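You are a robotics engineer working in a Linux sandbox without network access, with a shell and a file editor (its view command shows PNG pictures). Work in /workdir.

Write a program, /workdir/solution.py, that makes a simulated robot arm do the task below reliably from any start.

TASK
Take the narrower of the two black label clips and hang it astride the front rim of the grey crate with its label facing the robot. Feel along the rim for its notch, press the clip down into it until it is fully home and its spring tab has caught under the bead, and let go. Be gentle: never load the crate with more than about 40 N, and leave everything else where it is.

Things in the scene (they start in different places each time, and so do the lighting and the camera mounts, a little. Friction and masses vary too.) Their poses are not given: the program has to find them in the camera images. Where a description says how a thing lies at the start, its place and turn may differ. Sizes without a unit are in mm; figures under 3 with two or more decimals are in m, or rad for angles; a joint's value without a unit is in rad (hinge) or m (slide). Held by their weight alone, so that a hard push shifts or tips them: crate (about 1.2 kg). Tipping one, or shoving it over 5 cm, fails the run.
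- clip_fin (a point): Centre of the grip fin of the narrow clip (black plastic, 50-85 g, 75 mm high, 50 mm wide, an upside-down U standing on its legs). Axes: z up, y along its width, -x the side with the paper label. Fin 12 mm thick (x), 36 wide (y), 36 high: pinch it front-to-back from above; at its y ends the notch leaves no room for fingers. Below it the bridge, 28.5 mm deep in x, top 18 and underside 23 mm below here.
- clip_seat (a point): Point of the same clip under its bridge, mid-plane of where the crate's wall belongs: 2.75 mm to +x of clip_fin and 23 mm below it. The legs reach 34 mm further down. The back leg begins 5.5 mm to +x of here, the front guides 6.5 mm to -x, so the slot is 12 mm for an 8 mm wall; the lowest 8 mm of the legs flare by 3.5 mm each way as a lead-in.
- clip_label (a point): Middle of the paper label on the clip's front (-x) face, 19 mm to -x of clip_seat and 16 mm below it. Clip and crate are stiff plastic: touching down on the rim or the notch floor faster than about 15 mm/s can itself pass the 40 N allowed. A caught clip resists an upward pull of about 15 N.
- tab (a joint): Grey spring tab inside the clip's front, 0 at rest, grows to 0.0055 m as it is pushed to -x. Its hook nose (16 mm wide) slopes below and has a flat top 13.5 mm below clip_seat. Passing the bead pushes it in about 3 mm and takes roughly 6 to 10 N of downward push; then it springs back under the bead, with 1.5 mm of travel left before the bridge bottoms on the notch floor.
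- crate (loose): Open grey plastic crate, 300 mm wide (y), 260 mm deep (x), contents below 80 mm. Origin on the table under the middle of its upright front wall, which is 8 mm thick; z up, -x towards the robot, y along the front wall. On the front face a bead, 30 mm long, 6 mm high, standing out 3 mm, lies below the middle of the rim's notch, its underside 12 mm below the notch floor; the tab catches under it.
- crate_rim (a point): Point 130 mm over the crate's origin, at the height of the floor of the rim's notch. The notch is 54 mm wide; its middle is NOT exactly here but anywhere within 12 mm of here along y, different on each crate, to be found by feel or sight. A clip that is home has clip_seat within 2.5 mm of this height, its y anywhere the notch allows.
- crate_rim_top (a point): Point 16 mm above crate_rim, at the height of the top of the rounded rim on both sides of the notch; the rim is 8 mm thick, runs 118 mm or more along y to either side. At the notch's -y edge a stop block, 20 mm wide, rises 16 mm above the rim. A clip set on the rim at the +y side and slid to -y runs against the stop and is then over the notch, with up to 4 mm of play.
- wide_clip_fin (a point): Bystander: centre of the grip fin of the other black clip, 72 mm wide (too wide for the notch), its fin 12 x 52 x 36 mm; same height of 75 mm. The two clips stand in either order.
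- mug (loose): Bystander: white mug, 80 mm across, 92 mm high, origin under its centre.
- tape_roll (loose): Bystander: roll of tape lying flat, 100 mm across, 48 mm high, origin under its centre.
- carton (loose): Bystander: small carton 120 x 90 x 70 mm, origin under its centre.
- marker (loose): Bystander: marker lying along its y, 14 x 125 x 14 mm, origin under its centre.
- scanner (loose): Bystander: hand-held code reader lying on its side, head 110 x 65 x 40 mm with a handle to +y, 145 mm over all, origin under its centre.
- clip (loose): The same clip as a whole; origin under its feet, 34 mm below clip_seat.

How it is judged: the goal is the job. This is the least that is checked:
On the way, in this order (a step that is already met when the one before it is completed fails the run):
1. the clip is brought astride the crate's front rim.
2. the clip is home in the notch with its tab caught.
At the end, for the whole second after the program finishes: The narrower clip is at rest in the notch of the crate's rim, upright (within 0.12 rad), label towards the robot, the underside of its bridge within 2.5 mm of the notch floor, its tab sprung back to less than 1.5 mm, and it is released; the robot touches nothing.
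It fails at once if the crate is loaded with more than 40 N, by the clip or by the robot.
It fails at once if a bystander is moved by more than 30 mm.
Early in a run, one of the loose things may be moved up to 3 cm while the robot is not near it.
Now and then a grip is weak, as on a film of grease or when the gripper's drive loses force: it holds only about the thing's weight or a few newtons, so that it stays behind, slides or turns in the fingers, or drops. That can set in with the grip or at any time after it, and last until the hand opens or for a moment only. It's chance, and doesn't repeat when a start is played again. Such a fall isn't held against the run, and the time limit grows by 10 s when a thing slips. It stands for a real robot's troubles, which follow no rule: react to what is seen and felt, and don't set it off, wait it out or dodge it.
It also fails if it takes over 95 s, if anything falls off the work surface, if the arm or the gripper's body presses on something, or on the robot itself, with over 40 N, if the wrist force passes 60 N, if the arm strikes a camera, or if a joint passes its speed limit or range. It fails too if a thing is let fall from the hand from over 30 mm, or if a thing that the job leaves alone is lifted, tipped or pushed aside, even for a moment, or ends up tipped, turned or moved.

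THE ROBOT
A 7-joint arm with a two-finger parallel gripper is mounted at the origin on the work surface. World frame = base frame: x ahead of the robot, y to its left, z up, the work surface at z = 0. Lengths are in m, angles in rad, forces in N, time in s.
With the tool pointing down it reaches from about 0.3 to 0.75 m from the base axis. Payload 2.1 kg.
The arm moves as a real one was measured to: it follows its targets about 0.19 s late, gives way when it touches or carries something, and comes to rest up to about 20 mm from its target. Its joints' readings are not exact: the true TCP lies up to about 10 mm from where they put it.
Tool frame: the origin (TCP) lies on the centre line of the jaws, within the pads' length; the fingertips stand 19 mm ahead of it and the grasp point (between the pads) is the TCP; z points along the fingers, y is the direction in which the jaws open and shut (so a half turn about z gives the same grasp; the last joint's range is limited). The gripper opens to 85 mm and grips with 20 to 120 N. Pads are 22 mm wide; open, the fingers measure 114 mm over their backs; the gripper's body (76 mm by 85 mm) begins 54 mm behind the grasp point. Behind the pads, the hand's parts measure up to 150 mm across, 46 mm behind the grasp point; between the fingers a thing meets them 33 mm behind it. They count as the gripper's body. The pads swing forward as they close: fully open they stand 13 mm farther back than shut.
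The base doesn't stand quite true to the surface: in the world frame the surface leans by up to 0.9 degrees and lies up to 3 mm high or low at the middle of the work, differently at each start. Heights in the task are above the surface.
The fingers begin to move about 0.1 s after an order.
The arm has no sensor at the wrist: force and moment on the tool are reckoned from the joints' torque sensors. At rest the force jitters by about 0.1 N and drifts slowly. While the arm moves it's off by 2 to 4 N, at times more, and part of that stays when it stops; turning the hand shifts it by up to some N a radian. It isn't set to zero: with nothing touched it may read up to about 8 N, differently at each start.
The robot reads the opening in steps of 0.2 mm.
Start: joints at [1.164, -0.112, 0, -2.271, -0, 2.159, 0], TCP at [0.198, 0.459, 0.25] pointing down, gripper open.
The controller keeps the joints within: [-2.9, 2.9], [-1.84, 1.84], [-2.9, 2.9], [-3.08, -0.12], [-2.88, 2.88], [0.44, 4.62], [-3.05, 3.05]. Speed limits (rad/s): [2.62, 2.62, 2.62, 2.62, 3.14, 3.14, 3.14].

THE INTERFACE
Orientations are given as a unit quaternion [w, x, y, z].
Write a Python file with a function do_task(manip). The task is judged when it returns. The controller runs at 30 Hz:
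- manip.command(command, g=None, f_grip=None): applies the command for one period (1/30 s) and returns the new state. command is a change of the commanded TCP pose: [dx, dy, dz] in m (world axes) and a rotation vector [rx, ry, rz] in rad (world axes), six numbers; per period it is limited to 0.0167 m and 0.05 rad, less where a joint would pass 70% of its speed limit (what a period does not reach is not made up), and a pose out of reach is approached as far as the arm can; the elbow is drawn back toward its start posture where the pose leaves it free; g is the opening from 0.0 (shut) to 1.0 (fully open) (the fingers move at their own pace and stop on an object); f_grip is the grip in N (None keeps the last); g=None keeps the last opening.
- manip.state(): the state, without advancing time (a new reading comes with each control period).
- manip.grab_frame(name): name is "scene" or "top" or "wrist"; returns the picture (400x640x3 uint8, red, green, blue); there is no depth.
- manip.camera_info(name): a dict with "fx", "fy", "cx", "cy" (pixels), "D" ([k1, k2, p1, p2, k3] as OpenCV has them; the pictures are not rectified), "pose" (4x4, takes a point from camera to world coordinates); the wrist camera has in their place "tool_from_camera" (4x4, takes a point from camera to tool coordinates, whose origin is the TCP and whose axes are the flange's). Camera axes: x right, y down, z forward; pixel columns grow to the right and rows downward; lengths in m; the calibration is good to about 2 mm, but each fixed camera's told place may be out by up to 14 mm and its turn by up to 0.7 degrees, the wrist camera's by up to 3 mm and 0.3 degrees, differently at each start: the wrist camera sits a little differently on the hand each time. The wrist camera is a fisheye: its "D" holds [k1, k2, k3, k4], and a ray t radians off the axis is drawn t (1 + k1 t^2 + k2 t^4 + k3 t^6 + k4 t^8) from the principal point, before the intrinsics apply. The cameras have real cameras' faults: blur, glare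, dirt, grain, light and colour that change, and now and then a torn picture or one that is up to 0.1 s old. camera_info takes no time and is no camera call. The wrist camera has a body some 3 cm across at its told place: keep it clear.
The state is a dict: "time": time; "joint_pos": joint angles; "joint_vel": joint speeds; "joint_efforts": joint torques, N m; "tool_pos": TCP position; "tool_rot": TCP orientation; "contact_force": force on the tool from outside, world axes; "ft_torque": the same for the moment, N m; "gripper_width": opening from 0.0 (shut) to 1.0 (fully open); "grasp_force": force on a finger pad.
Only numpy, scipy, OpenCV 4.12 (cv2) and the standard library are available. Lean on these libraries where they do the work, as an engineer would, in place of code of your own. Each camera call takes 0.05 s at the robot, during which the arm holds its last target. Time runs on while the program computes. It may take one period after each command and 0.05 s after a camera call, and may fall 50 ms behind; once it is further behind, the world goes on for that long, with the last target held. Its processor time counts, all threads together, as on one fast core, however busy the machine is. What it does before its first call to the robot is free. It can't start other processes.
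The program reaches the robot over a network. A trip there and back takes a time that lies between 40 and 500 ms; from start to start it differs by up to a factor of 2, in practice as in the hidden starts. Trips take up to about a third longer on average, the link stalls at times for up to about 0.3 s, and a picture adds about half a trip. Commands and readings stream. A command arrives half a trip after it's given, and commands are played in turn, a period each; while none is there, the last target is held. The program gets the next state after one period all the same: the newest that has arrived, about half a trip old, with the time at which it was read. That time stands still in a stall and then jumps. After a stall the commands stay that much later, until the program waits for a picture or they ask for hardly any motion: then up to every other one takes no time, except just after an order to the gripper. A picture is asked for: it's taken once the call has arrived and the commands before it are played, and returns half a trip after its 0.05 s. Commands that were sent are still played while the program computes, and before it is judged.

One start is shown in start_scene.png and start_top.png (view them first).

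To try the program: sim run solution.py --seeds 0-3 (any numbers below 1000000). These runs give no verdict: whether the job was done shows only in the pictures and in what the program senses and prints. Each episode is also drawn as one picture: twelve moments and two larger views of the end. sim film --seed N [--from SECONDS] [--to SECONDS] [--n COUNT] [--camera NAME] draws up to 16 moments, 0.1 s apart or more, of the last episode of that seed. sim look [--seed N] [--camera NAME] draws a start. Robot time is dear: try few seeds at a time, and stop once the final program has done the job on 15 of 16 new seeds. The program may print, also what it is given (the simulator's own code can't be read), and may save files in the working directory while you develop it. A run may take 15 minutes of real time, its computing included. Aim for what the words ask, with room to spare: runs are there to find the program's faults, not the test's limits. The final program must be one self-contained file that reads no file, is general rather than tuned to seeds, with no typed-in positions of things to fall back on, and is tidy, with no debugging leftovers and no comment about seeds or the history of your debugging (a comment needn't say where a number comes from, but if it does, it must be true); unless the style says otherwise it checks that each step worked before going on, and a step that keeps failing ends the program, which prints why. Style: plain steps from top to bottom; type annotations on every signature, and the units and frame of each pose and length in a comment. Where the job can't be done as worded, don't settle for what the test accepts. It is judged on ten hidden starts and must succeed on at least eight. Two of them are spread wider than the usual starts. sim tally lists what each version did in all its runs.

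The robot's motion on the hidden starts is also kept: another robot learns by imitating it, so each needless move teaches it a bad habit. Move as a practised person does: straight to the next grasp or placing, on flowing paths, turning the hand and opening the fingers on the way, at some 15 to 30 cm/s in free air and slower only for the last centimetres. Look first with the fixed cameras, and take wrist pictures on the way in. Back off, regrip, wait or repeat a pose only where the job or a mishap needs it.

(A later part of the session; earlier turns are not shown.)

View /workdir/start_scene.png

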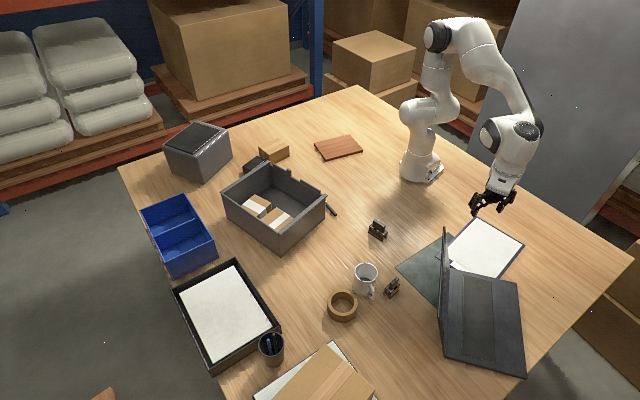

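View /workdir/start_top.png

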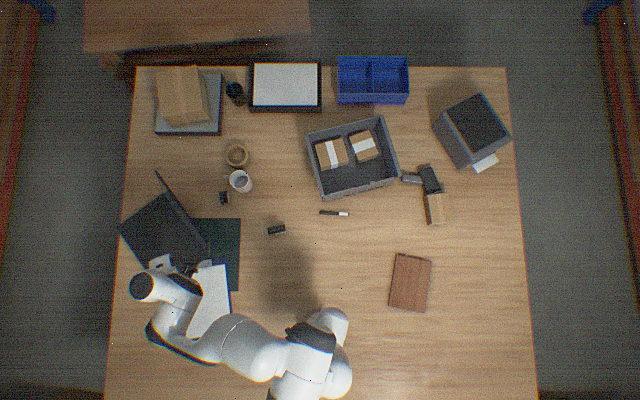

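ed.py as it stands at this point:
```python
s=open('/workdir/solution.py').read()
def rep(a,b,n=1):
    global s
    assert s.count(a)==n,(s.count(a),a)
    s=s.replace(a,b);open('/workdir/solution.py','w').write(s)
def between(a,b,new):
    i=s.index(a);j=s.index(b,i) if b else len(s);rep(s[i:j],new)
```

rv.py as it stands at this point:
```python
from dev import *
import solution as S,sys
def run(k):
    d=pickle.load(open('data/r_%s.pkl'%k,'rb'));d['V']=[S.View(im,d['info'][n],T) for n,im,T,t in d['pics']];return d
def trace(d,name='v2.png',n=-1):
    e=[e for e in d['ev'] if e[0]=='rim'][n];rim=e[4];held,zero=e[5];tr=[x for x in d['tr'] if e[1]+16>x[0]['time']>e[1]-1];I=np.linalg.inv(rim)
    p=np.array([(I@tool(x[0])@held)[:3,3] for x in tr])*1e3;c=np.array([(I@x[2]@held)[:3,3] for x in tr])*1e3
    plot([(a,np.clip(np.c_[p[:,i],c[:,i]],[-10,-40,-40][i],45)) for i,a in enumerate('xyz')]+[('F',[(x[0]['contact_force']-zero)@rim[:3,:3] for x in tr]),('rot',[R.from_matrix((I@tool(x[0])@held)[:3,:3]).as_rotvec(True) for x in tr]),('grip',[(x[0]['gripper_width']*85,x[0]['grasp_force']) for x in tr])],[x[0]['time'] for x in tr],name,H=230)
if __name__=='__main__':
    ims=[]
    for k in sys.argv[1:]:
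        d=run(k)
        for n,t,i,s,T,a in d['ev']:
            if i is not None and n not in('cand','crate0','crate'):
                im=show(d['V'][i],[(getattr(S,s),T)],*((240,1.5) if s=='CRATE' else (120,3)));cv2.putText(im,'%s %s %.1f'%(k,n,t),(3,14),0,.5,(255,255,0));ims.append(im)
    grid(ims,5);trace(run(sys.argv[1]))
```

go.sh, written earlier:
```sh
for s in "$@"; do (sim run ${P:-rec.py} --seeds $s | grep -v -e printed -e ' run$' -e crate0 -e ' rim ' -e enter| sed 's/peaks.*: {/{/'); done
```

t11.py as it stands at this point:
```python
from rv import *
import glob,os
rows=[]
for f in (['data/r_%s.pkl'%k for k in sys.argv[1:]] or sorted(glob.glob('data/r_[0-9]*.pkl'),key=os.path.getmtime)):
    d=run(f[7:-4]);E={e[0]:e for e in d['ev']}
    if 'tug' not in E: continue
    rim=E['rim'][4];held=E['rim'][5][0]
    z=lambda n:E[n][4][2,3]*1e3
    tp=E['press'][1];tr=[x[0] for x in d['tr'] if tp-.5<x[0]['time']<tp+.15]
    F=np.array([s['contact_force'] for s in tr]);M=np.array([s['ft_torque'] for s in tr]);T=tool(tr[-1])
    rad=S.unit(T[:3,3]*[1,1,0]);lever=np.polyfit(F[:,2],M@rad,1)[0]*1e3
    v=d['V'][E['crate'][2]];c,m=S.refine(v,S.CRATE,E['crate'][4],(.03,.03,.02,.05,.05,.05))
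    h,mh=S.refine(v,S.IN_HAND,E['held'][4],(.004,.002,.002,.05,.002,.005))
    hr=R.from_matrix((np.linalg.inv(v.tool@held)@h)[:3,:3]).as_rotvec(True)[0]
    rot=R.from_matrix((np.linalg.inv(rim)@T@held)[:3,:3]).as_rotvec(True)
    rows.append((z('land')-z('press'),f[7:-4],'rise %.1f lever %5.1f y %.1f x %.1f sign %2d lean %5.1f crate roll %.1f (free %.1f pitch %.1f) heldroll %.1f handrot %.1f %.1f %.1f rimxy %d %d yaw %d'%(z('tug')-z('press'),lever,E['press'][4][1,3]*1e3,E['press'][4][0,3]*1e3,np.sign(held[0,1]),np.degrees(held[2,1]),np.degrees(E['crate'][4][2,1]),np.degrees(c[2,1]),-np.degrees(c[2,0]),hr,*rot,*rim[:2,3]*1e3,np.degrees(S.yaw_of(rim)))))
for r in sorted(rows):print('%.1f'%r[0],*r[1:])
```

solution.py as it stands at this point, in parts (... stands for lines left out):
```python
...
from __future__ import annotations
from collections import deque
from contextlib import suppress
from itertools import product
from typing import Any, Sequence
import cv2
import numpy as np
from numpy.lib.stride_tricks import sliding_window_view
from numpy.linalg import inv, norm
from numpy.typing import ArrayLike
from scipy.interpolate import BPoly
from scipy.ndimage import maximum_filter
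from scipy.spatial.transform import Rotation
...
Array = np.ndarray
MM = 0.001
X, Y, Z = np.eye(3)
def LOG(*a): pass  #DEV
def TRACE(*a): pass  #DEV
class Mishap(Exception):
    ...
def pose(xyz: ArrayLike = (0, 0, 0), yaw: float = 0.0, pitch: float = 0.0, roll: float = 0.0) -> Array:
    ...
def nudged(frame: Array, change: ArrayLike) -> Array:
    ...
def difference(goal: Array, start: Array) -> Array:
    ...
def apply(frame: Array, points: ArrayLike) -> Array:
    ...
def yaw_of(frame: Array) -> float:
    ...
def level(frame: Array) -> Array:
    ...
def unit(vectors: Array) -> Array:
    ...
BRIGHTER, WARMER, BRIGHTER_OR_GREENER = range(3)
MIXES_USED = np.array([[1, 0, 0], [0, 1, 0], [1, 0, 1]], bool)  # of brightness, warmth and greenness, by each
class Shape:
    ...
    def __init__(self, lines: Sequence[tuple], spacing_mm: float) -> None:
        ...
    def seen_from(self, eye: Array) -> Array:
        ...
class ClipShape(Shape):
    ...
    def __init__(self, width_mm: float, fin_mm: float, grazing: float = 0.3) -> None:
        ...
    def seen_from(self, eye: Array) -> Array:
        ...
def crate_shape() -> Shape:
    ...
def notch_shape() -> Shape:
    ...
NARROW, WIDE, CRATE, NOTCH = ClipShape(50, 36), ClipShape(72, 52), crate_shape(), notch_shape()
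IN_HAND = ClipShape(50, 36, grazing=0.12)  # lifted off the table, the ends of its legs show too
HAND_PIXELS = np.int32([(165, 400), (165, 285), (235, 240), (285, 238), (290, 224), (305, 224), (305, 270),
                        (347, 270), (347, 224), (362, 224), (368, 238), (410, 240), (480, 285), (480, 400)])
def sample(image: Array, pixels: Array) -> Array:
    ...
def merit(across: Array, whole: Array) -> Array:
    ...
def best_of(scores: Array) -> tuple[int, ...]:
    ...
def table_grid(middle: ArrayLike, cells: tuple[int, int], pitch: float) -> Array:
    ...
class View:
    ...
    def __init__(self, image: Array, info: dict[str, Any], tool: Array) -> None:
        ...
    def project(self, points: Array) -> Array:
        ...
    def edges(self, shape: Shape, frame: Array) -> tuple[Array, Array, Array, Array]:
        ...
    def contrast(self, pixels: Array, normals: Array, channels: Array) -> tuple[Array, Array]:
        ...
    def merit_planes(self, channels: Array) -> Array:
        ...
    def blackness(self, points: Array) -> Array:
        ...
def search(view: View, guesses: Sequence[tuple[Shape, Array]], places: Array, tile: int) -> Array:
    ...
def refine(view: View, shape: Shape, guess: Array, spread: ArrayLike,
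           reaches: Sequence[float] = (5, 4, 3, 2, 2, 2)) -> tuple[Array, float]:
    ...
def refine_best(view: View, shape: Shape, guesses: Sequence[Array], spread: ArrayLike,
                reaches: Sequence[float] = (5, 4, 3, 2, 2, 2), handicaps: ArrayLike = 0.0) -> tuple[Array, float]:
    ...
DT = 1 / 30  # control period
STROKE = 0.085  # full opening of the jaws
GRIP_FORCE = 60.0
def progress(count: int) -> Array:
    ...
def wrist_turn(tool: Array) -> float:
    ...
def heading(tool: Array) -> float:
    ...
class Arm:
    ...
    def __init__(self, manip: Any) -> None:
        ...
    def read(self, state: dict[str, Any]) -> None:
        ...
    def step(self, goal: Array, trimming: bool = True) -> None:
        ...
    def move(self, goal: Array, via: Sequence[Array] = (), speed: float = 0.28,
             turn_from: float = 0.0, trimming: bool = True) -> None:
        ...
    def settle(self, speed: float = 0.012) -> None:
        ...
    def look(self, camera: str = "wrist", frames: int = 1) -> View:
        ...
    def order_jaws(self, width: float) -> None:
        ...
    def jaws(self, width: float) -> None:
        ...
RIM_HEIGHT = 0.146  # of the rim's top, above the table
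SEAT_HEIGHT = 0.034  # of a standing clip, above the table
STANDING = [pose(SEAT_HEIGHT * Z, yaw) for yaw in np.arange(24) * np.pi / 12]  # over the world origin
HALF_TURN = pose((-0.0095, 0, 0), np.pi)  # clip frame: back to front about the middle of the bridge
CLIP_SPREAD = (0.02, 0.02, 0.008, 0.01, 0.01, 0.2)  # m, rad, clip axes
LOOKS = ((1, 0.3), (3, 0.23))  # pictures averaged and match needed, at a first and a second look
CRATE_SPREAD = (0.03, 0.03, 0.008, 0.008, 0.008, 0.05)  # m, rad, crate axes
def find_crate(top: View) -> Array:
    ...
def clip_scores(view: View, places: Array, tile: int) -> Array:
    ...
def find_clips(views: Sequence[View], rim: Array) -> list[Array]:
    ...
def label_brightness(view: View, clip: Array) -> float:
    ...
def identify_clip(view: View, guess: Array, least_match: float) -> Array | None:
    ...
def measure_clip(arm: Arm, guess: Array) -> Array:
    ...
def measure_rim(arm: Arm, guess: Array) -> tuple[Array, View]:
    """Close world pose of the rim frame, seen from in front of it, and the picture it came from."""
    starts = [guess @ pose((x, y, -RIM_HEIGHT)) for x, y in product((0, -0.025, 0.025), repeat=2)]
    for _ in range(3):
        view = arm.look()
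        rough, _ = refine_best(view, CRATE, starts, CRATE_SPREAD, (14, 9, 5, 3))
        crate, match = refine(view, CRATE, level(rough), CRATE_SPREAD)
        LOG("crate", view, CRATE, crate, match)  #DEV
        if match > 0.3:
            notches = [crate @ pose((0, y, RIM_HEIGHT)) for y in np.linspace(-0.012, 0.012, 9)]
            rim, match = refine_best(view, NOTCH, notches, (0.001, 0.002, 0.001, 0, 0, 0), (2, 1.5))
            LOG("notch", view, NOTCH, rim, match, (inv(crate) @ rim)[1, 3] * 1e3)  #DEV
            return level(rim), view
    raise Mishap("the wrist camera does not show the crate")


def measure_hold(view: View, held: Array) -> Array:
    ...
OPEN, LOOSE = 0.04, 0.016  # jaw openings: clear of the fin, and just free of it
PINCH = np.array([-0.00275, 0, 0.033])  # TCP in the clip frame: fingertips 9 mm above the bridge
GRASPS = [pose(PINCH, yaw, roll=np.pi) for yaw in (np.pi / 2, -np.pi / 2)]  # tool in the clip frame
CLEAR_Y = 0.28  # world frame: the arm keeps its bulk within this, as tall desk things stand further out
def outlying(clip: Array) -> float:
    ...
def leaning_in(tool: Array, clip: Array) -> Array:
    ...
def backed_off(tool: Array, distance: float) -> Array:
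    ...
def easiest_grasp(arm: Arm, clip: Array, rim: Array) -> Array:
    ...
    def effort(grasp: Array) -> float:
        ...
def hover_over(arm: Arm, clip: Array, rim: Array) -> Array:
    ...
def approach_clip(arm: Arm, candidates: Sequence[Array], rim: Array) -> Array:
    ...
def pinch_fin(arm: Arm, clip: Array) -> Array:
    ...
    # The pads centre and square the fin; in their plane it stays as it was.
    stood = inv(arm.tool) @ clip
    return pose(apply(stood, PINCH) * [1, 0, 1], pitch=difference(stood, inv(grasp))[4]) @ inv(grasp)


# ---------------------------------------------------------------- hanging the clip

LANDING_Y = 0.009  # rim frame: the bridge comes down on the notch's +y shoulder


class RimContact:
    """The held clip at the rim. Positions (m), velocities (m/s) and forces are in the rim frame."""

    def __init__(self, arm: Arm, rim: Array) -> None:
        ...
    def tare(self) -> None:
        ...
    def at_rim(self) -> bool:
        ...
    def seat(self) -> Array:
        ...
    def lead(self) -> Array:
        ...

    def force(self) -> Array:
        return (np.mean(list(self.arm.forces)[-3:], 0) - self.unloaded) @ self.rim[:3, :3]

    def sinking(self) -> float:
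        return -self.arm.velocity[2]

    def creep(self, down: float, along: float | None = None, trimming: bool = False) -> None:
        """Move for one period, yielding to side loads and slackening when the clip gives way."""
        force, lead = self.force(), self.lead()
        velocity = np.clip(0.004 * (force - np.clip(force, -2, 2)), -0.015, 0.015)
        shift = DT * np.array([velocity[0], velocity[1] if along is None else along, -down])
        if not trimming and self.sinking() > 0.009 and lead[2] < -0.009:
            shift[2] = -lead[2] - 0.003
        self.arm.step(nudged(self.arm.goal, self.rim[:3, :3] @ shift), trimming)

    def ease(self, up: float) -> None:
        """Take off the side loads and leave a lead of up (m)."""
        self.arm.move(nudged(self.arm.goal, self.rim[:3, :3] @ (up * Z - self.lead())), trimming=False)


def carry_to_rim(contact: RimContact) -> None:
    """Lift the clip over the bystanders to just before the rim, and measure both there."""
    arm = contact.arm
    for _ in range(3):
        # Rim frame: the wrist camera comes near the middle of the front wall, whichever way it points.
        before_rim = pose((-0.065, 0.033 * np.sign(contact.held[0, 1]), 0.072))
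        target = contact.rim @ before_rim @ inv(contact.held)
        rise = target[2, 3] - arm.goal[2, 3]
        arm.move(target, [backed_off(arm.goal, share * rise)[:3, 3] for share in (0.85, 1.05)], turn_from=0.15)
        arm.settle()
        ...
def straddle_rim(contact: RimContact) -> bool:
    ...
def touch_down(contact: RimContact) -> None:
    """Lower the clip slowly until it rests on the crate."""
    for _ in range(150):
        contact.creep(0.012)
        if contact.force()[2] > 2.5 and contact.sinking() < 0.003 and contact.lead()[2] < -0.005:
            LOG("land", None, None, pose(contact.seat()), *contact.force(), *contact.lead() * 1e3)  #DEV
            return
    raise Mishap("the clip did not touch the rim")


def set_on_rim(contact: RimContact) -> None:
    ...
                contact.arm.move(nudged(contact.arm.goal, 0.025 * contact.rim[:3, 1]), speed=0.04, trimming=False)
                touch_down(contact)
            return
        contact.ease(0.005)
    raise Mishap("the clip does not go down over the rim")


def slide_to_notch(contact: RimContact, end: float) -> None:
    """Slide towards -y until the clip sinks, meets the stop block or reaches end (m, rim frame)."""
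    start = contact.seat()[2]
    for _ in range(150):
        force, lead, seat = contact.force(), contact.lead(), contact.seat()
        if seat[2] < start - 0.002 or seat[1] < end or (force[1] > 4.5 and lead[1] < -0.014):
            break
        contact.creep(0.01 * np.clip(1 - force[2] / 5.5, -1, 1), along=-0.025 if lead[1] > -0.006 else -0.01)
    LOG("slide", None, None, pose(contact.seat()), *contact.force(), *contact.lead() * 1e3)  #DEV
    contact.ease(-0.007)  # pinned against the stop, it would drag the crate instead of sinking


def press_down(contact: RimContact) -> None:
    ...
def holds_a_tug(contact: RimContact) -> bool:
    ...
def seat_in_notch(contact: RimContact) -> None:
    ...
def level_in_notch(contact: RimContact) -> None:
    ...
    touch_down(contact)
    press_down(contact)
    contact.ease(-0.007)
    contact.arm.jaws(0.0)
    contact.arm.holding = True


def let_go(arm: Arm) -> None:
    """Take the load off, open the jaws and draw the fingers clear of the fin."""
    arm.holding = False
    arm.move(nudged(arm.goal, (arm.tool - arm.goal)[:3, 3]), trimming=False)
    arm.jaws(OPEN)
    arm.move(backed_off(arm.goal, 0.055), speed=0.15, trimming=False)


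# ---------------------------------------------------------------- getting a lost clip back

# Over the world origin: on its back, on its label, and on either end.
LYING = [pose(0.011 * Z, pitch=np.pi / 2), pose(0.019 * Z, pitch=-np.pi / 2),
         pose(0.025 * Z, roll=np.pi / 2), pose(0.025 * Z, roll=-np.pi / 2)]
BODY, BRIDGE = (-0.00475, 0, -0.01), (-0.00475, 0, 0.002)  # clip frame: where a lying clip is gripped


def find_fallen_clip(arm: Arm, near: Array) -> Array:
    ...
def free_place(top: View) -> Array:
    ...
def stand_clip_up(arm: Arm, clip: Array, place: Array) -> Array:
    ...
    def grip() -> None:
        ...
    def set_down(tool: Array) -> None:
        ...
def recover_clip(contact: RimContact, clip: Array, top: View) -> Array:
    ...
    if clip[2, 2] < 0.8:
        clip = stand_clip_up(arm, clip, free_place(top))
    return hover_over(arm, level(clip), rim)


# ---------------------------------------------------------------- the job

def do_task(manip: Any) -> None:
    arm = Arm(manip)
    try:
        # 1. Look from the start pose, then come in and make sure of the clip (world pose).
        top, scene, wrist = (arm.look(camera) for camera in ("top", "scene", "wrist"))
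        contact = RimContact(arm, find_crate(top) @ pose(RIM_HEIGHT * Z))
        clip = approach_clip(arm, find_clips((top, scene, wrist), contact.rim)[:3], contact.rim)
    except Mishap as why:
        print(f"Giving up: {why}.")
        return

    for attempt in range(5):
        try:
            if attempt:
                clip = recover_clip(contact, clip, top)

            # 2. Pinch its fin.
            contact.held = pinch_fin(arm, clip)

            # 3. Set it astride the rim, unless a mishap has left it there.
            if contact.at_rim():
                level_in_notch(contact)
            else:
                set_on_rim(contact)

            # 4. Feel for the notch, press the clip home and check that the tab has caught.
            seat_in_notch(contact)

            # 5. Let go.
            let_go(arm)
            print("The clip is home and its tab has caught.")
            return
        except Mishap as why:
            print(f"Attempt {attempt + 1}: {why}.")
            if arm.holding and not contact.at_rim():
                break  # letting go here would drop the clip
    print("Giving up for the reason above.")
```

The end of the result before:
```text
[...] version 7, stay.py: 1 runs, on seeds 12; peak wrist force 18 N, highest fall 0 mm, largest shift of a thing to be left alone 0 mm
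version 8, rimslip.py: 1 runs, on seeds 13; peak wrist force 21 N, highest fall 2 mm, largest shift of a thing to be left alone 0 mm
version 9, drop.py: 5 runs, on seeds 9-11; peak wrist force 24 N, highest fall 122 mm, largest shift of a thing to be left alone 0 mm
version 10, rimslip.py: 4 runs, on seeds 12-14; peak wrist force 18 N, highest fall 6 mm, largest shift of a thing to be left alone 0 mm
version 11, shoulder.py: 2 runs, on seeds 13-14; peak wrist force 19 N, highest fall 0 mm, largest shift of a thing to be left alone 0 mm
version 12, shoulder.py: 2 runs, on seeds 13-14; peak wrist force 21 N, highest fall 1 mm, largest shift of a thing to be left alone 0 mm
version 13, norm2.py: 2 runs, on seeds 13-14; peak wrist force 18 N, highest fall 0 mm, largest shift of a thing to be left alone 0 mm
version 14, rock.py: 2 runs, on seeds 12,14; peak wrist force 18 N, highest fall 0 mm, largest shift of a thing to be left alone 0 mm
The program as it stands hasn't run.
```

```bash
cd /workdir && export OPENBLAS_NUM_THREADS=1 && cp solution.py before_pulse.py && python3 - <<'E'
from ed import *
between("    def creep(self","    def ease(",'''    def creep(self, down: float, along: float | None = None, trimming: bool = False) -> None:
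        """Move down and along the rim (m/s) for one period, yielding to side loads."""
        force = self.force()
        across, sideways, _ = np.clip(0.004 * (force - np.clip(force, -2, 2)), -0.015, 0.015)
        velocity = self.rim[:3, :3] @ [across, sideways if along is None else along, -down]
        self.arm.step(nudged(self.arm.goal, DT * velocity), trimming)

    def push_briefly(self, pushing: float, resting: float) -> float:
        """Push for 0.1 s with one lead (m, up) and wait with another; returns how far (m) the clip sank."""
        arm, start = self.arm, self.seat()[2]
        slack = nudged(arm.goal, -self.lead()[2] * Z)
        for lead in (pushing, pushing, pushing, resting):
            arm.step(nudged(slack, lead * Z), trimming=False)
        since = arm.state["time"]
        while arm.state["time"] < since + (0.6 if self.sinking() > 0.005 else 0.22):
            self.creep(0.0)
        return start - self.seat()[2]

''')
rep("""    for _ in range(150):
        contact.creep(0.012)""","""    for _ in range(180):
        contact.creep(0.01)""")
between("def slide_to_notch","def let_go",'''def slide_along(contact: RimContact, end: float, drop: float) -> None:
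    """Slide towards -y until the clip sinks by drop (m), meets the stop block or reaches end (m, rim frame)."""
    start = contact.seat()[2]
    for _ in range(150):
        force, lead, seat = contact.force(), contact.lead(), contact.seat()
        if seat[2] < start - drop or seat[1] < end or (force[1] > 4.5 and lead[1] < -0.014):
            break
        contact.creep(0.01 * np.clip(1 - force[2] / 5, -1, 1), along=-0.025 if lead[1] > -0.006 else -0.01)
    LOG("slide", None, None, pose(contact.seat()), *contact.force(), *contact.lead() * 1e3)  #DEV
    contact.ease(-0.007)  # pinned against the stop, it would drag the crate instead of sinking


def gives_way(contact: RimContact) -> bool:
    """Work the tab over the bead with short, growing pushes; tells whether the clip came free.

    A steady push would fling the clip onto the notch floor before the arm could be told to stop.
    """
    touching, extra = contact.lead()[2], 0.009
    for _ in range(14):
        sank = contact.push_briefly(touching - extra, touching + 0.004)
        LOG("push", None, None, pose(contact.seat()), extra * 1e3, sank * 1e3)  #DEV
        if sank > 0.0014:
            return True
        if sank < 0.0006:
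            extra += 0.003
        if extra > 0.025:
            break
    return False


def press_down(contact: RimContact) -> None:
    """Take the clip down as far as it goes, and then bear on it firmly."""
    start = contact.seat()[2]
    touch_down(contact)
    while contact.seat()[2] > start - 0.0075 and gives_way(contact):
        touch_down(contact)
    while contact.force()[2] < 10 and contact.lead()[2] > -0.035:
        contact.creep(0.025)
    LOG("press", None, None, pose(contact.seat()), *contact.force(), *contact.lead() * 1e3)  #DEV


def level_in_notch(contact: RimContact) -> None:
    """Seat a clip that may be askew: bring it to the stop, then press on its bridge with loose fingertips."""
    arm = contact.arm
    slide_along(contact, end=-0.012, drop=np.inf)
    arm.jaws(LOOSE)
    arm.move(nudged(arm.goal, -contact.seat()[1] * contact.rim[:3, 1]), trimming=False)
    touch_down(contact)
    press_down(contact)
    contact.ease(-0.007)
    arm.jaws(0.0)
    arm.holding = True


def seat_in_notch(contact: RimContact) -> None:
    """Feel along the rim for the notch and press the clip home, feeling further while it does not sink."""
    start = contact.seat()[2]
    for end in (-0.004, -0.012, -0.02):  # rim frame
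        slide_along(contact, end, drop=0.002)
        press_down(contact)
        sank = start - contact.seat()[2]
        if abs(sank - NOTCH_DEPTH) < 0.003:
            return
        contact.ease(-0.009)
        if sank > 0.003 or start - sank < -0.011:  # in the notch, but it has moved in the fingers
            level_in_notch(contact)
            return
    raise Mishap("no notch was felt along the rim")


def check_tab(contact: RimContact) -> None:
    """Tug lightly, too little to lift the crate: a caught clip rises only by the tab's play."""
    home = contact.seat()[2]
    contact.ease(0.009)
    for _ in range(60):
        contact.creep(-0.015)
        rise, pull = contact.seat()[2] - home, -contact.force()[2]
        if rise > 0.004:
            break
        if pull > (2.5 if rise > 0.0012 else 4) and contact.lead()[2] > 0.012:
            LOG("tug", None, None, pose(contact.seat()), *contact.force(), *contact.lead() * 1e3)  #DEV
            return
    LOG("tugfail", None, None, pose(contact.seat()), *contact.force(), *contact.lead() * 1e3)  #DEV
    touch_down(contact)
    raise Mishap("the tab or the grip did not hold a light tug")


''')
rep('''

# ---------------------------------------------------------------- getting a lost''','''

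def check_upright(contact: RimContact) -> None:
    """Look down at the released clip: one that is wedged askew holds a tug too."""
    contact.arm.settle(0.03)
    view = contact.arm.look()
    places = table_grid(view.tool[:2, 3], (48, 48), 0.001)
    rolls = [pose((contact.rim[2, 3] - 0.012) * Z, yaw_of(contact.rim), roll=roll) for roll in (0, 0.2)]
    scores = search(view, list(product([NARROW], rolls)), places, 24)
    spread = (0.005, 0.005, 0.004, 0.01, 0.01, 0.03)  # m, rad, clip axes
    upright, askew = (refine(view, NARROW, nudged(roll, places[best_of(score)]), spread, (3, 2, 2))[1]
                      for roll, score in zip(rolls, scores))
    LOG("hung", view, NARROW, nudged(rolls[0], places[best_of(scores[0])]), upright, askew)  #DEV
    if askew > max(upright + 0.03, 0.4):
        raise Mishap("the clip hangs askew")


# ---------------------------------------------------------------- getting a lost''')
rep("LANDING_Y = 0.009","NOTCH_DEPTH = 0.016\nLANDING_Y = 0.009")
rep("""            return level(rim), view
""","""            # The tab only catches with the bridge parallel to the rim, and neither hand nor table is quite true.
            leaning, _ = refine(view, CRATE, crate, (0.03, 0.03, 0.02, 0.04, 0.04, 0.05), (3, 2, 2))
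            return level(rim) @ pose(roll=np.clip(leaning[2, 1], -0.025, 0.025)), view
""")
between("            # 3. Set it astride","",'''            if contact.at_rim():  # a mishap has left it hanging there
                contact.tare()
                touch_down(contact)
                level_in_notch(contact)
            else:
                # 3. Set it astride the rim.
                set_on_rim(contact)

                # 4. Feel for the notch and press the clip home.
                seat_in_notch(contact)

            # 5. Check that the tab has caught, let go, and see how the clip hangs.
            check_tab(contact)
            let_go(arm)
            check_upright(contact)
            print("The clip is home and its tab has caught.")
            return
        except Mishap as why:
            print(f"Attempt {attempt + 1}: {why}.")
            would_drop = arm.holding and not contact.at_rim()
            if would_drop or arm.state["time"] > LATEST_RETRY:
                break
    print("Giving up for the reason above.")
''')
rep("def do_task(","LATEST_RETRY = 75.0  # s: an attempt begun later would not end in time\n\n\ndef do_task(")
E
cat > sp.py <<'E'
import pickle,sys,numpy as np,glob,os
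for f in sorted(glob.glob('data/r_[0-9]*.pkl'),key=os.path.getmtime)[-int(sys.argv[1]):]:
    d=pickle.load(open(f,'rb'));E={e[0]:e for e in d['ev'][::-1]}
    if 'tug' not in E: print(f,'no tug');continue
    a=np.array([(s[0]['time'],s[0]['tool_pos'][2]*1e3,np.linalg.norm(s[0]['contact_force']-E['rim'][5][1])) for s in d['tr']]);a=a[np.unique(a[:,0],True)[1]]
    v=-np.diff(a[:,1])/np.diff(a[:,0]);t=a[1:,0];z=a[1:,1];o=[]
    for n,m in(('enter','land'),('slide','press')):
        w=(t>E[n][1])&(t<E[m][1]);ze=z[w][-1];o+=[v[w&(z<ze+1.)].max()]
    Z=lambda n:E[n][4][2,3]*1e3
    print(f[7:12],'v rim %.0f floor %.0f'%tuple(o),'Fmax %.0f'%a[a[:,0]>E['rim'][1],2].max(),'sink %.1f rise %.1f roll %.1f'%(Z('land')-Z('press'),Z('tug')-Z('press'),np.degrees(E['rim'][4][2,1])),'pushes',[round(float(e[5][1]),1) for e in d['ev'] if e[0]=='push'],np.round(E['hung'][5],2) if 'hung' in E else '')
E
bash go.sh 5 12 114 115; python3 sp.py 4
```

```text
seed 5: ran (24.99 s, 1.48 s of it while the program computed)
  {'wrist_N': 14.08, 'joint_speed': 0.34}
    key 04449
     3.68 spot   511.1 162.1 34.4 | 89.0 -0.2 -0.0 | 0.63 wide 0.43
     3.68 label  507.8 157.7 38.5 | -92.4 -0.0 -0.1 | -0.46 1.15
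     5.10 hover  505.5 163.5 34.3 | 88.3 0.0 0.0 | 0.67
     6.76 grip   -3.6 5.1 37.3 | -90.1 0.0 -179.7 | 11.02 58.87
     9.91 notch  527.4 -110.0 146.1 | -6.4 -0.7 -0.4 | 0.51 -9.82
     9.99 held   453.7 -117.9 219.2 | -7.0 -0.2 0.4 | 0.47 -0.09 0.07 -1.19 feet 0.15
    14.95 land   0.4 9.6 -0.9 | 0.0 0.0 0.0 | -0.62 -0.25 3.02 -0.42 -0.03 -8.47
    15.79 slide  -0.4 2.1 -3.2 | 0.0 0.0 0.0 | 0.03 1.21 0.68 0.29 -6.40 -10.35
    16.96 land   -0.3 1.0 -6.6 | 0.0 0.0 0.0 | -0.82 -1.23 2.73 -0.08 1.09 -10.91
    17.32 push   -0.4 1.8 -8.4 | 0.0 0.0 0.0 | 9.00 1.78
    17.38 land   -0.4 1.8 -8.4 | 0.0 0.0 0.0 | -0.70 -0.41 2.65 0.08 0.20 -5.79
    17.76 push   -0.4 2.0 -8.7 | 0.0 0.0 0.0 | 9.00 0.33
    18.12 push   -0.4 2.3 -9.7 | 0.0 0.0 0.0 | 12.00 0.97
    18.48 push   -0.5 2.6 -10.9 | 0.0 0.0 0.0 | 12.00 1.20
    18.85 push   -0.6 3.1 -13.1 | 0.0 0.0 0.0 | 12.00 2.21
    20.28 land   -0.4 3.5 -17.2 | 0.0 0.0 0.0 | -1.87 -0.49 7.95 0.07 -1.47 -9.82
    20.82 press  -0.4 3.5 -17.3 | 0.0 0.0 0.0 | -3.35 -0.06 10.32 -0.27 -1.42 -23.03
    21.66 tug    -0.1 3.9 -15.9 | 0.0 0.0 0.0 | -0.99 -0.75 -2.52 -0.22 -0.48 12.63
    23.68 hung   527.4 -106.8 134.1 | -6.4 0.0 0.0 | 0.47 0.42
    The clip is home and its tab has caught.
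seed 12: ran (25.96 s, 1.57 s of it while the program computed)
  {'wrist_N': 14.12, 'joint_speed': 0.4}
    key 01404
     4.17 spot   452.1 229.2 34.2 | 113.4 0.2 -0.1 | 0.46 wide 0.30
     4.17 label  452.0 228.1 35.7 | 113.2 0.6 -0.3 | 0.48 2.41
     5.45 hover  456.1 230.2 34.6 | 113.8 0.2 0.0 | 0.65
     7.05 grip   -3.7 2.3 31.2 | -89.8 0.1 179.8 | 11.02 60.26
    10.00 notch  544.4 10.2 154.8 | -9.9 -1.2 -0.3 | 0.41 -0.75
    10.07 held   477.7 15.1 215.2 | -11.6 0.1 0.7 | 0.41 -1.72 0.94 -1.60 feet 0.11
    15.43 land   0.5 9.1 -3.3 | 0.0 0.0 0.0 | -0.62 -0.42 2.64 -0.42 0.40 -5.92
    16.87 slide  0.1 -0.4 -5.5 | 0.0 0.0 0.0 | -0.28 2.12 2.46 -4.51 -8.38 -3.31
    17.77 land   -0.1 -2.9 -9.1 | 0.0 0.0 0.0 | -0.35 -0.79 2.53 0.26 2.51 -8.04
    18.13 push   -0.0 -2.4 -10.9 | 0.0 0.0 0.0 | 9.00 1.81
    18.43 land   -0.0 -2.3 -10.9 | 0.0 0.0 0.0 | -0.71 -0.45 2.52 0.26 1.88 -5.23
    18.80 push   -0.0 -2.1 -11.7 | 0.0 0.0 0.0 | 9.00 0.82
    19.17 push   -0.0 -2.0 -12.4 | 0.0 0.0 0.0 | 9.00 0.71
    19.53 push   -0.1 -1.8 -13.8 | 0.0 0.0 0.0 | 9.00 1.37
    19.90 push   -0.1 -1.6 -16.6 | 0.0 0.0 0.0 | 9.00 2.85
    20.87 land   0.2 -1.6 -19.5 | 0.0 0.0 0.0 | -0.82 0.38 4.60 0.04 1.14 -5.20
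    21.47 press  0.2 -1.7 -19.7 | 0.0 0.0 0.0 | -3.16 -0.05 10.15 -0.21 1.19 -19.97
    22.53 tug    0.4 -1.3 -18.3 | 0.0 0.0 0.0 | -1.31 0.51 -2.88 -0.34 -0.38 16.08
    24.63 hung   543.7 8.5 142.8 | -9.9 0.0 0.0 | 0.47 0.36
    The clip is home and its tab has caught.
seed 114: ran (24.81 s, 1.54 s of it while the program computed)
  {'wrist_N': 16.26, 'joint_speed': 0.46}
    key 82404
     3.52 spot   327.0 347.9 34.1 | -2.8 -0.0 -0.0 | 0.48 wide 0.41
     5.20 hover  332.0 346.2 31.6 | -4.5 -0.2 0.0 | 0.55
     7.03 grip   -2.5 1.4 35.1 | 88.9 -6.0 -179.4 | 10.85 60.63
    10.47 notch  519.0 -139.0 147.6 | 8.4 -0.8 -0.5 | 0.50 8.38
    10.54 held   409.5 -123.2 215.3 | 6.7 -0.5 0.1 | 0.48 -0.20 0.99 -0.13 feet 0.10
    15.14 land   -0.8 9.6 1.5 | 0.0 0.0 0.0 | -0.36 -0.26 2.52 0.79 0.06 -6.68
    16.40 slide  -2.1 -0.3 -1.2 | 0.0 0.0 0.0 | -0.16 1.02 -0.24 2.43 -7.11 -8.79
    17.04 land   -2.2 -2.7 -5.1 | 0.0 0.0 0.0 | -2.11 0.22 2.54 0.03 2.43 -5.11
    17.41 push   -2.2 -2.5 -5.8 | 0.0 0.0 0.0 | 9.00 0.71
    17.77 push   -2.2 -2.3 -6.6 | 0.0 0.0 0.0 | 9.00 0.79
    18.14 push   -2.2 -1.9 -8.1 | 0.0 0.0 0.0 | 9.00 1.50
    19.61 land   -1.6 -0.5 -14.2 | 0.0 0.0 0.0 | -2.11 -1.36 5.46 -1.15 0.23 -8.18
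    20.18 press  -1.6 -0.4 -14.4 | 0.0 0.0 0.0 | -4.18 0.08 10.25 -2.59 0.14 -22.15
    21.27 tug    -1.6 -0.7 -12.5 | 0.0 0.0 0.0 | -2.15 -0.58 -3.45 -1.32 0.27 16.10
    23.47 hung   516.7 -140.6 135.6 | 8.4 0.0 0.0 | 0.36 0.37
    The clip is home and its tab has caught.
seed 115: ran (28.03 s, 1.45 s of it while the program computed)
  {'wrist_N': 14.41, 'joint_speed': 0.66}
    key 29936
     3.93 spot   548.8 443.8 33.8 | 179.3 0.1 0.0 | 0.57 wide 0.43
     6.00 hover  552.2 441.4 31.3 | 178.6 0.3 0.2 | 0.57
     7.70 grip   -2.8 0.4 34.9 | -90.1 -11.1 -179.1 | 11.02 59.16
    12.34 notch  547.6 11.9 146.6 | -9.5 -1.1 -0.4 | 0.40 -8.69
    12.42 held   472.8 21.4 220.0 | -11.4 -0.2 -0.0 | 0.49 1.03 1.20 -1.66 feet 0.18
    17.62 land   -0.9 10.6 -0.8 | 0.0 0.0 0.0 | -0.24 -1.06 2.67 0.66 -0.76 -10.59
    19.32 slide  -1.2 1.2 -3.4 | 0.0 0.0 0.0 | -0.32 2.33 2.02 -1.11 -11.77 -6.48
    20.55 land   -1.2 -1.3 -6.0 | 0.0 0.0 0.0 | 0.70 -1.36 2.60 0.04 2.51 -12.34
    20.92 push   -1.3 0.3 -8.7 | 0.0 0.0 0.0 | 9.00 2.74
    21.49 land   -1.3 0.3 -8.8 | 0.0 0.0 0.0 | 1.25 -0.98 2.62 0.28 0.92 -11.20
    21.88 push   -1.4 1.3 -12.0 | 0.0 0.0 0.0 | 9.00 3.21
    22.88 land   -1.1 2.2 -16.3 | 0.0 0.0 0.0 | -1.24 -0.61 6.41 0.07 -0.99 -9.76
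    23.52 press  -1.2 2.2 -16.4 | 0.0 0.0 0.0 | -2.25 -0.78 10.13 0.13 -0.98 -25.42
    24.52 tug    -1.0 2.3 -14.8 | 0.0 0.0 0.0 | -1.21 -1.48 -3.30 -0.14 -0.08 14.32
    26.69 hung   540.7 47.8 134.6 | -9.5 0.0 0.0 | 0.45 0.40
    The clip is home and its tab has caught.
04449 v rim 11 floor 30 Fmax 15 sink 16.4 rise 1.4 roll -1.2 pushes [1.8, 0.3, 1.0, 1.2, 2.2] [0.47 0.42]
01404 v rim 10 floor 20 Fmax 15 sink 16.5 rise 1.4 roll -1.4 pushes [1.8, 0.8, 0.7, 1.4, 2.9] [0.47 0.36]
82404 v rim 10 floor 35 Fmax 16 sink 15.9 rise 1.9 roll -1.4 pushes [0.7, 0.8, 1.5] [0.36 0.37]
29936 v rim 10 floor 31 Fmax 15 sink 15.6 rise 1.7 roll -1.2 pushes [2.7, 3.2] [0.45 0.4 ]
```

```bash
cd /workdir && export OPENBLAS_NUM_THREADS=1 && cat > t13.py <<'E'
from rv import *
P=[]
for k in sys.argv[1:]:
    d=pickle.load(open('data/r_%s.pkl'%k,'rb'));E={e[0]:e for e in d['ev']}
    a=np.array([(s[0]['time'],s[0]['tool_pos'][2]*1e3,s[1][2,3]*1e3,s[0]['contact_force'][2]-E['rim'][5][1][2],s[0]['grasp_force']) for s in d['tr']])
    a=a[(a[:,0]<E['press'][1])][-170:];a[:,1:3]-=a[-1,1]
    P.append((k,np.clip(a[:,1:4],-14,17)))
plot(P,np.arange(170)/30,'v2.png',H=330)
E
python3 t13.py 04449 01404 82404 29936
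```

View /workdir/v2.png

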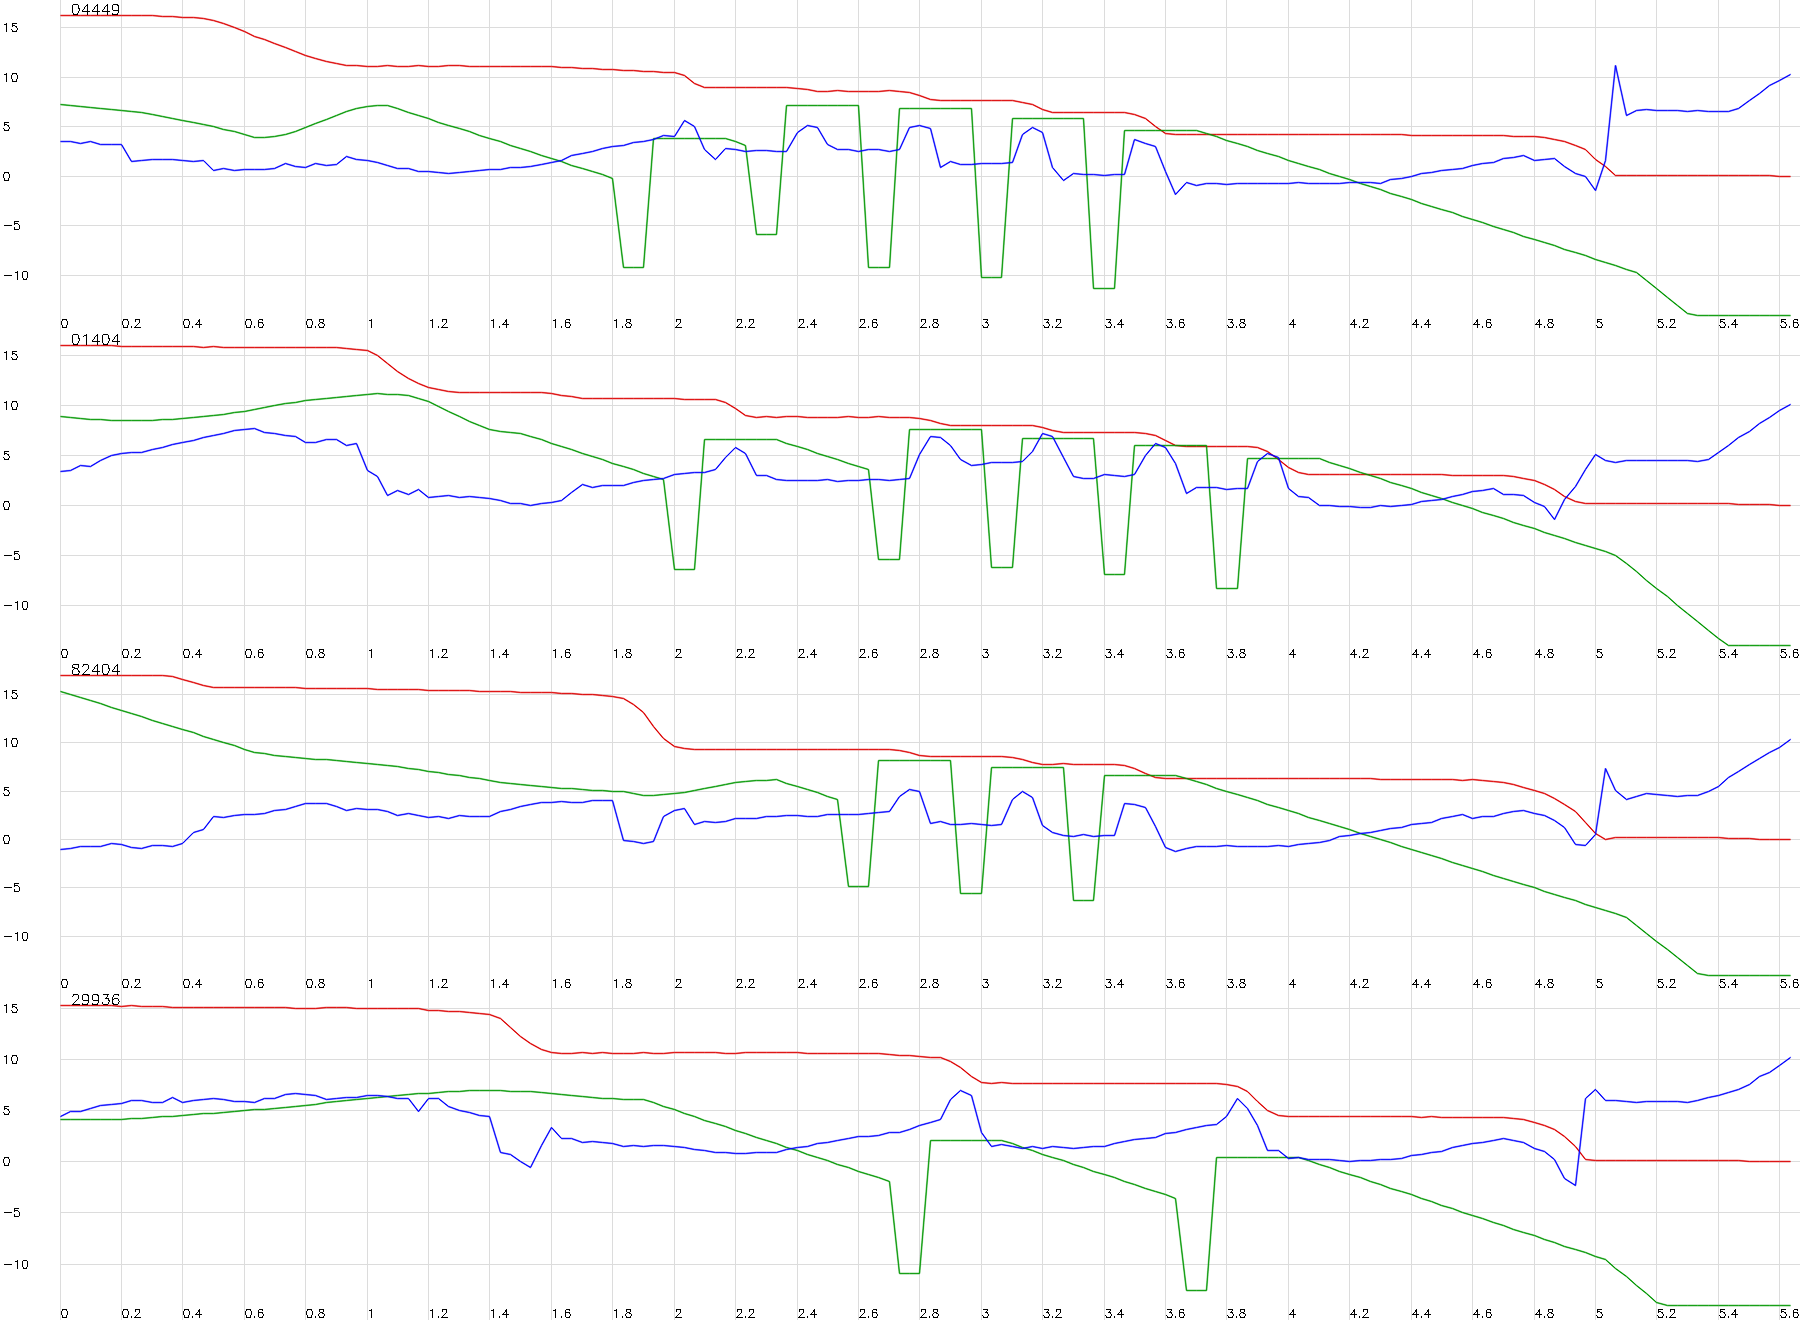

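```bash
cd /workdir && export OPENBLAS_NUM_THREADS=1 && python3 - <<'E'
from ed import *
between("def gives_way","def level_in_notch",'''def press_down(contact: RimContact, floor: float) -> None:
    """Work the clip down until it stops, then bear on it. floor: where it should stop (m, rim frame).

    Once the tab is over the bead, a steady push would fling the clip onto the notch floor before
    the arm could be told to stop. So it goes in short pushes, each sized by what the last one did.
    """
    touch_down(contact)
    touching, extra = contact.lead()[2], 0.008
    for _ in range(25):
        sank = contact.push_briefly(touching - extra, touching + 0.006)
        LOG("push", None, None, pose(contact.seat()), extra * 1e3, sank * 1e3)  #DEV
        left = contact.seat()[2] - floor
        extra += 3.5 * ((0.0016 if left > 0.006 else 0.0007) - sank)
        if extra > 0.025 or (abs(left) < 0.0012 and sank < 0.0002):
            break
    while contact.force()[2] < 10 and contact.lead()[2] > -0.035:
        contact.creep(0.025)
    LOG("press", None, None, pose(contact.seat()), *contact.force(), *contact.lead() * 1e3)  #DEV


''')
rep("""    touch_down(contact)
    press_down(contact)
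    contact.ease(-0.007)""","""    press_down(contact, floor=np.inf)  # not known: small pushes all the way
    contact.ease(-0.007)""")
rep("        press_down(contact)\n","        press_down(contact, start - NOTCH_DEPTH)\n")
E
sed -i 's/-e cand/-e cand -e " push "/' go.sh; bash go.sh 5 114 115 103 | grep -v -e spot -e label -e hover -e notch -e held; python3 sp.py 4;python3 t13.py 04449 82404 29936
```

View /workdir/v2.png

```text
seed 5: ran (25.47 s, 1.57 s of it while the program computed)
  {'wrist_N': 13.94, 'joint_speed': 0.35}
    key 04449
     7.23 grip   -4.8 4.8 37.3 | -89.0 -0.1 -179.8 | 11.02 58.99
    15.82 land   0.4 9.6 -1.3 | 0.0 0.0 0.0 | -1.18 0.54 2.73 -0.45 -0.10 -11.85
    16.82 slide  -0.5 2.3 -4.0 | 0.0 0.0 0.0 | -0.27 0.66 1.95 0.38 -6.69 -11.46
    17.38 land   -0.5 0.4 -7.3 | 0.0 0.0 0.0 | -1.38 -0.32 2.57 -0.06 1.86 -5.07
    21.32 press  -0.7 3.9 -17.8 | 0.0 0.0 0.0 | -2.94 -0.74 10.62 0.08 -1.57 -23.41
    22.12 tug    -0.4 4.5 -16.3 | 0.0 0.0 0.0 | -0.84 -0.98 -2.67 -0.25 -0.53 12.03
    24.15 hung   527.1 -107.3 133.6 | -6.4 0.0 0.0 | 0.45 0.36
    The clip is home and its tab has caught.
seed 114: ran (25.62 s, 1.53 s of it while the program computed)
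  {'wrist_N': 15.49, 'joint_speed': 0.46}
    key 82404
     7.02 grip   -2.2 1.1 35.0 | 89.1 -6.0 -179.4 | 10.85 60.85
    15.18 land   -0.7 9.6 1.4 | 0.0 0.0 0.0 | -0.49 -0.33 2.57 0.69 0.06 -7.18
    16.42 slide  -2.0 0.1 -1.1 | 0.0 0.0 0.0 | -0.00 1.06 0.22 2.28 -7.14 -9.02
    17.08 land   -2.0 -2.5 -5.3 | 0.0 0.0 0.0 | -2.25 -0.01 2.70 -0.02 2.60 -5.20
    20.98 press  -1.6 1.2 -14.5 | 0.0 0.0 0.0 | -3.90 0.87 10.23 -2.08 -0.93 -21.38
    22.08 tug    -1.4 0.8 -12.6 | 0.0 0.0 0.0 | -2.16 -0.18 -3.29 -1.77 0.36 16.11
    24.27 hung   516.6 -139.6 135.6 | 8.3 0.0 0.0 | 0.38 0.36
    The clip is home and its tab has caught.
seed 115: ran (27.5 s, 1.32 s of it while the program computed)
  {'wrist_N': 13.73, 'joint_speed': 0.66}
    key 29936
     7.65 grip   -2.9 0.5 34.9 | -90.1 -11.1 -179.0 | 11.02 59.14
    17.54 land   -1.2 10.5 -0.8 | 0.0 0.0 0.0 | -0.47 -0.73 2.60 0.96 -0.74 -10.25
    19.11 slide  -1.8 2.6 -3.1 | 0.0 0.0 0.0 | -0.91 2.51 2.16 -1.60 -11.97 -6.59
    20.31 land   -1.8 -0.0 -6.0 | 0.0 0.0 0.0 | 0.46 -1.77 2.54 0.08 2.70 -11.77
    23.01 press  -1.9 3.6 -16.3 | 0.0 0.0 0.0 | -2.32 -1.24 10.00 0.20 -0.66 -24.52
    24.02 tug    -1.6 3.6 -14.7 | 0.0 0.0 0.0 | -0.88 -2.27 -2.82 -0.23 -1.15 14.39
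    26.16 hung   540.5 48.4 134.5 | -9.5 0.0 0.0 | 0.43 0.38
    The clip is home and its tab has caught.
seed 103: ran (28.1 s, 1.51 s of it while the program computed)
  {'wrist_N': 17.05, 'joint_speed': 0.45}
    key 75577
     6.92 grip   -3.4 1.9 34.5 | 90.1 1.3 -168.7 | 11.02 59.85
    15.88 land   -1.3 9.1 -3.1 | 0.0 0.0 0.0 | -0.77 -0.57 2.56 1.20 0.37 -7.81
    16.57 slide  -1.7 3.6 -5.7 | 0.0 0.0 0.0 | 0.42 0.01 0.06 1.88 -6.17 -7.78
    17.11 land   -1.8 2.3 -8.4 | 0.0 0.0 0.0 | -1.67 -0.30 3.88 0.08 1.38 -5.28
    23.81 press  -1.6 2.6 -18.0 | 0.0 0.0 0.0 | -2.62 2.06 10.58 -4.97 1.16 -23.78
    24.68 tug    -1.4 2.1 -16.7 | 0.0 0.0 0.0 | -1.81 -0.16 -2.52 -0.51 0.48 12.67
    26.77 hung   482.8 -186.9 133.3 | 13.2 0.0 0.0 | 0.56 0.53
    The clip is home and its tab has caught.
04449 v rim 10 floor 15 Fmax 15 sink 16.4 rise 1.5 roll -1.1 pushes [0.2, 1.0, 1.1, 1.9, 1.7, 1.8, 2.0, 0.0] [0.45 0.36]
82404 v rim 11 floor 7 Fmax 16 sink 15.9 rise 1.9 roll -1.4 pushes [0.5, 1.4, 2.8, 2.8, 0.4, 0.5, 0.5, -0.0] [0.38 0.36]
29936 v rim 10 floor 15 Fmax 14 sink 15.5 rise 1.6 roll -1.1 pushes [2.2, 1.2, 3.6, 3.0, 0.0] [0.43 0.38]
75577 v rim 9 floor 24 Fmax 22 sink 14.9 rise 1.3 roll -1.2 pushes [0.8, 1.3, 2.4, -0.0, 3.6, 0.7, 0.1, 0.0, -0.0, 0.0, 0.0, 0.0, 0.0, 0.0, 0.0] [0.56 0.53]
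```

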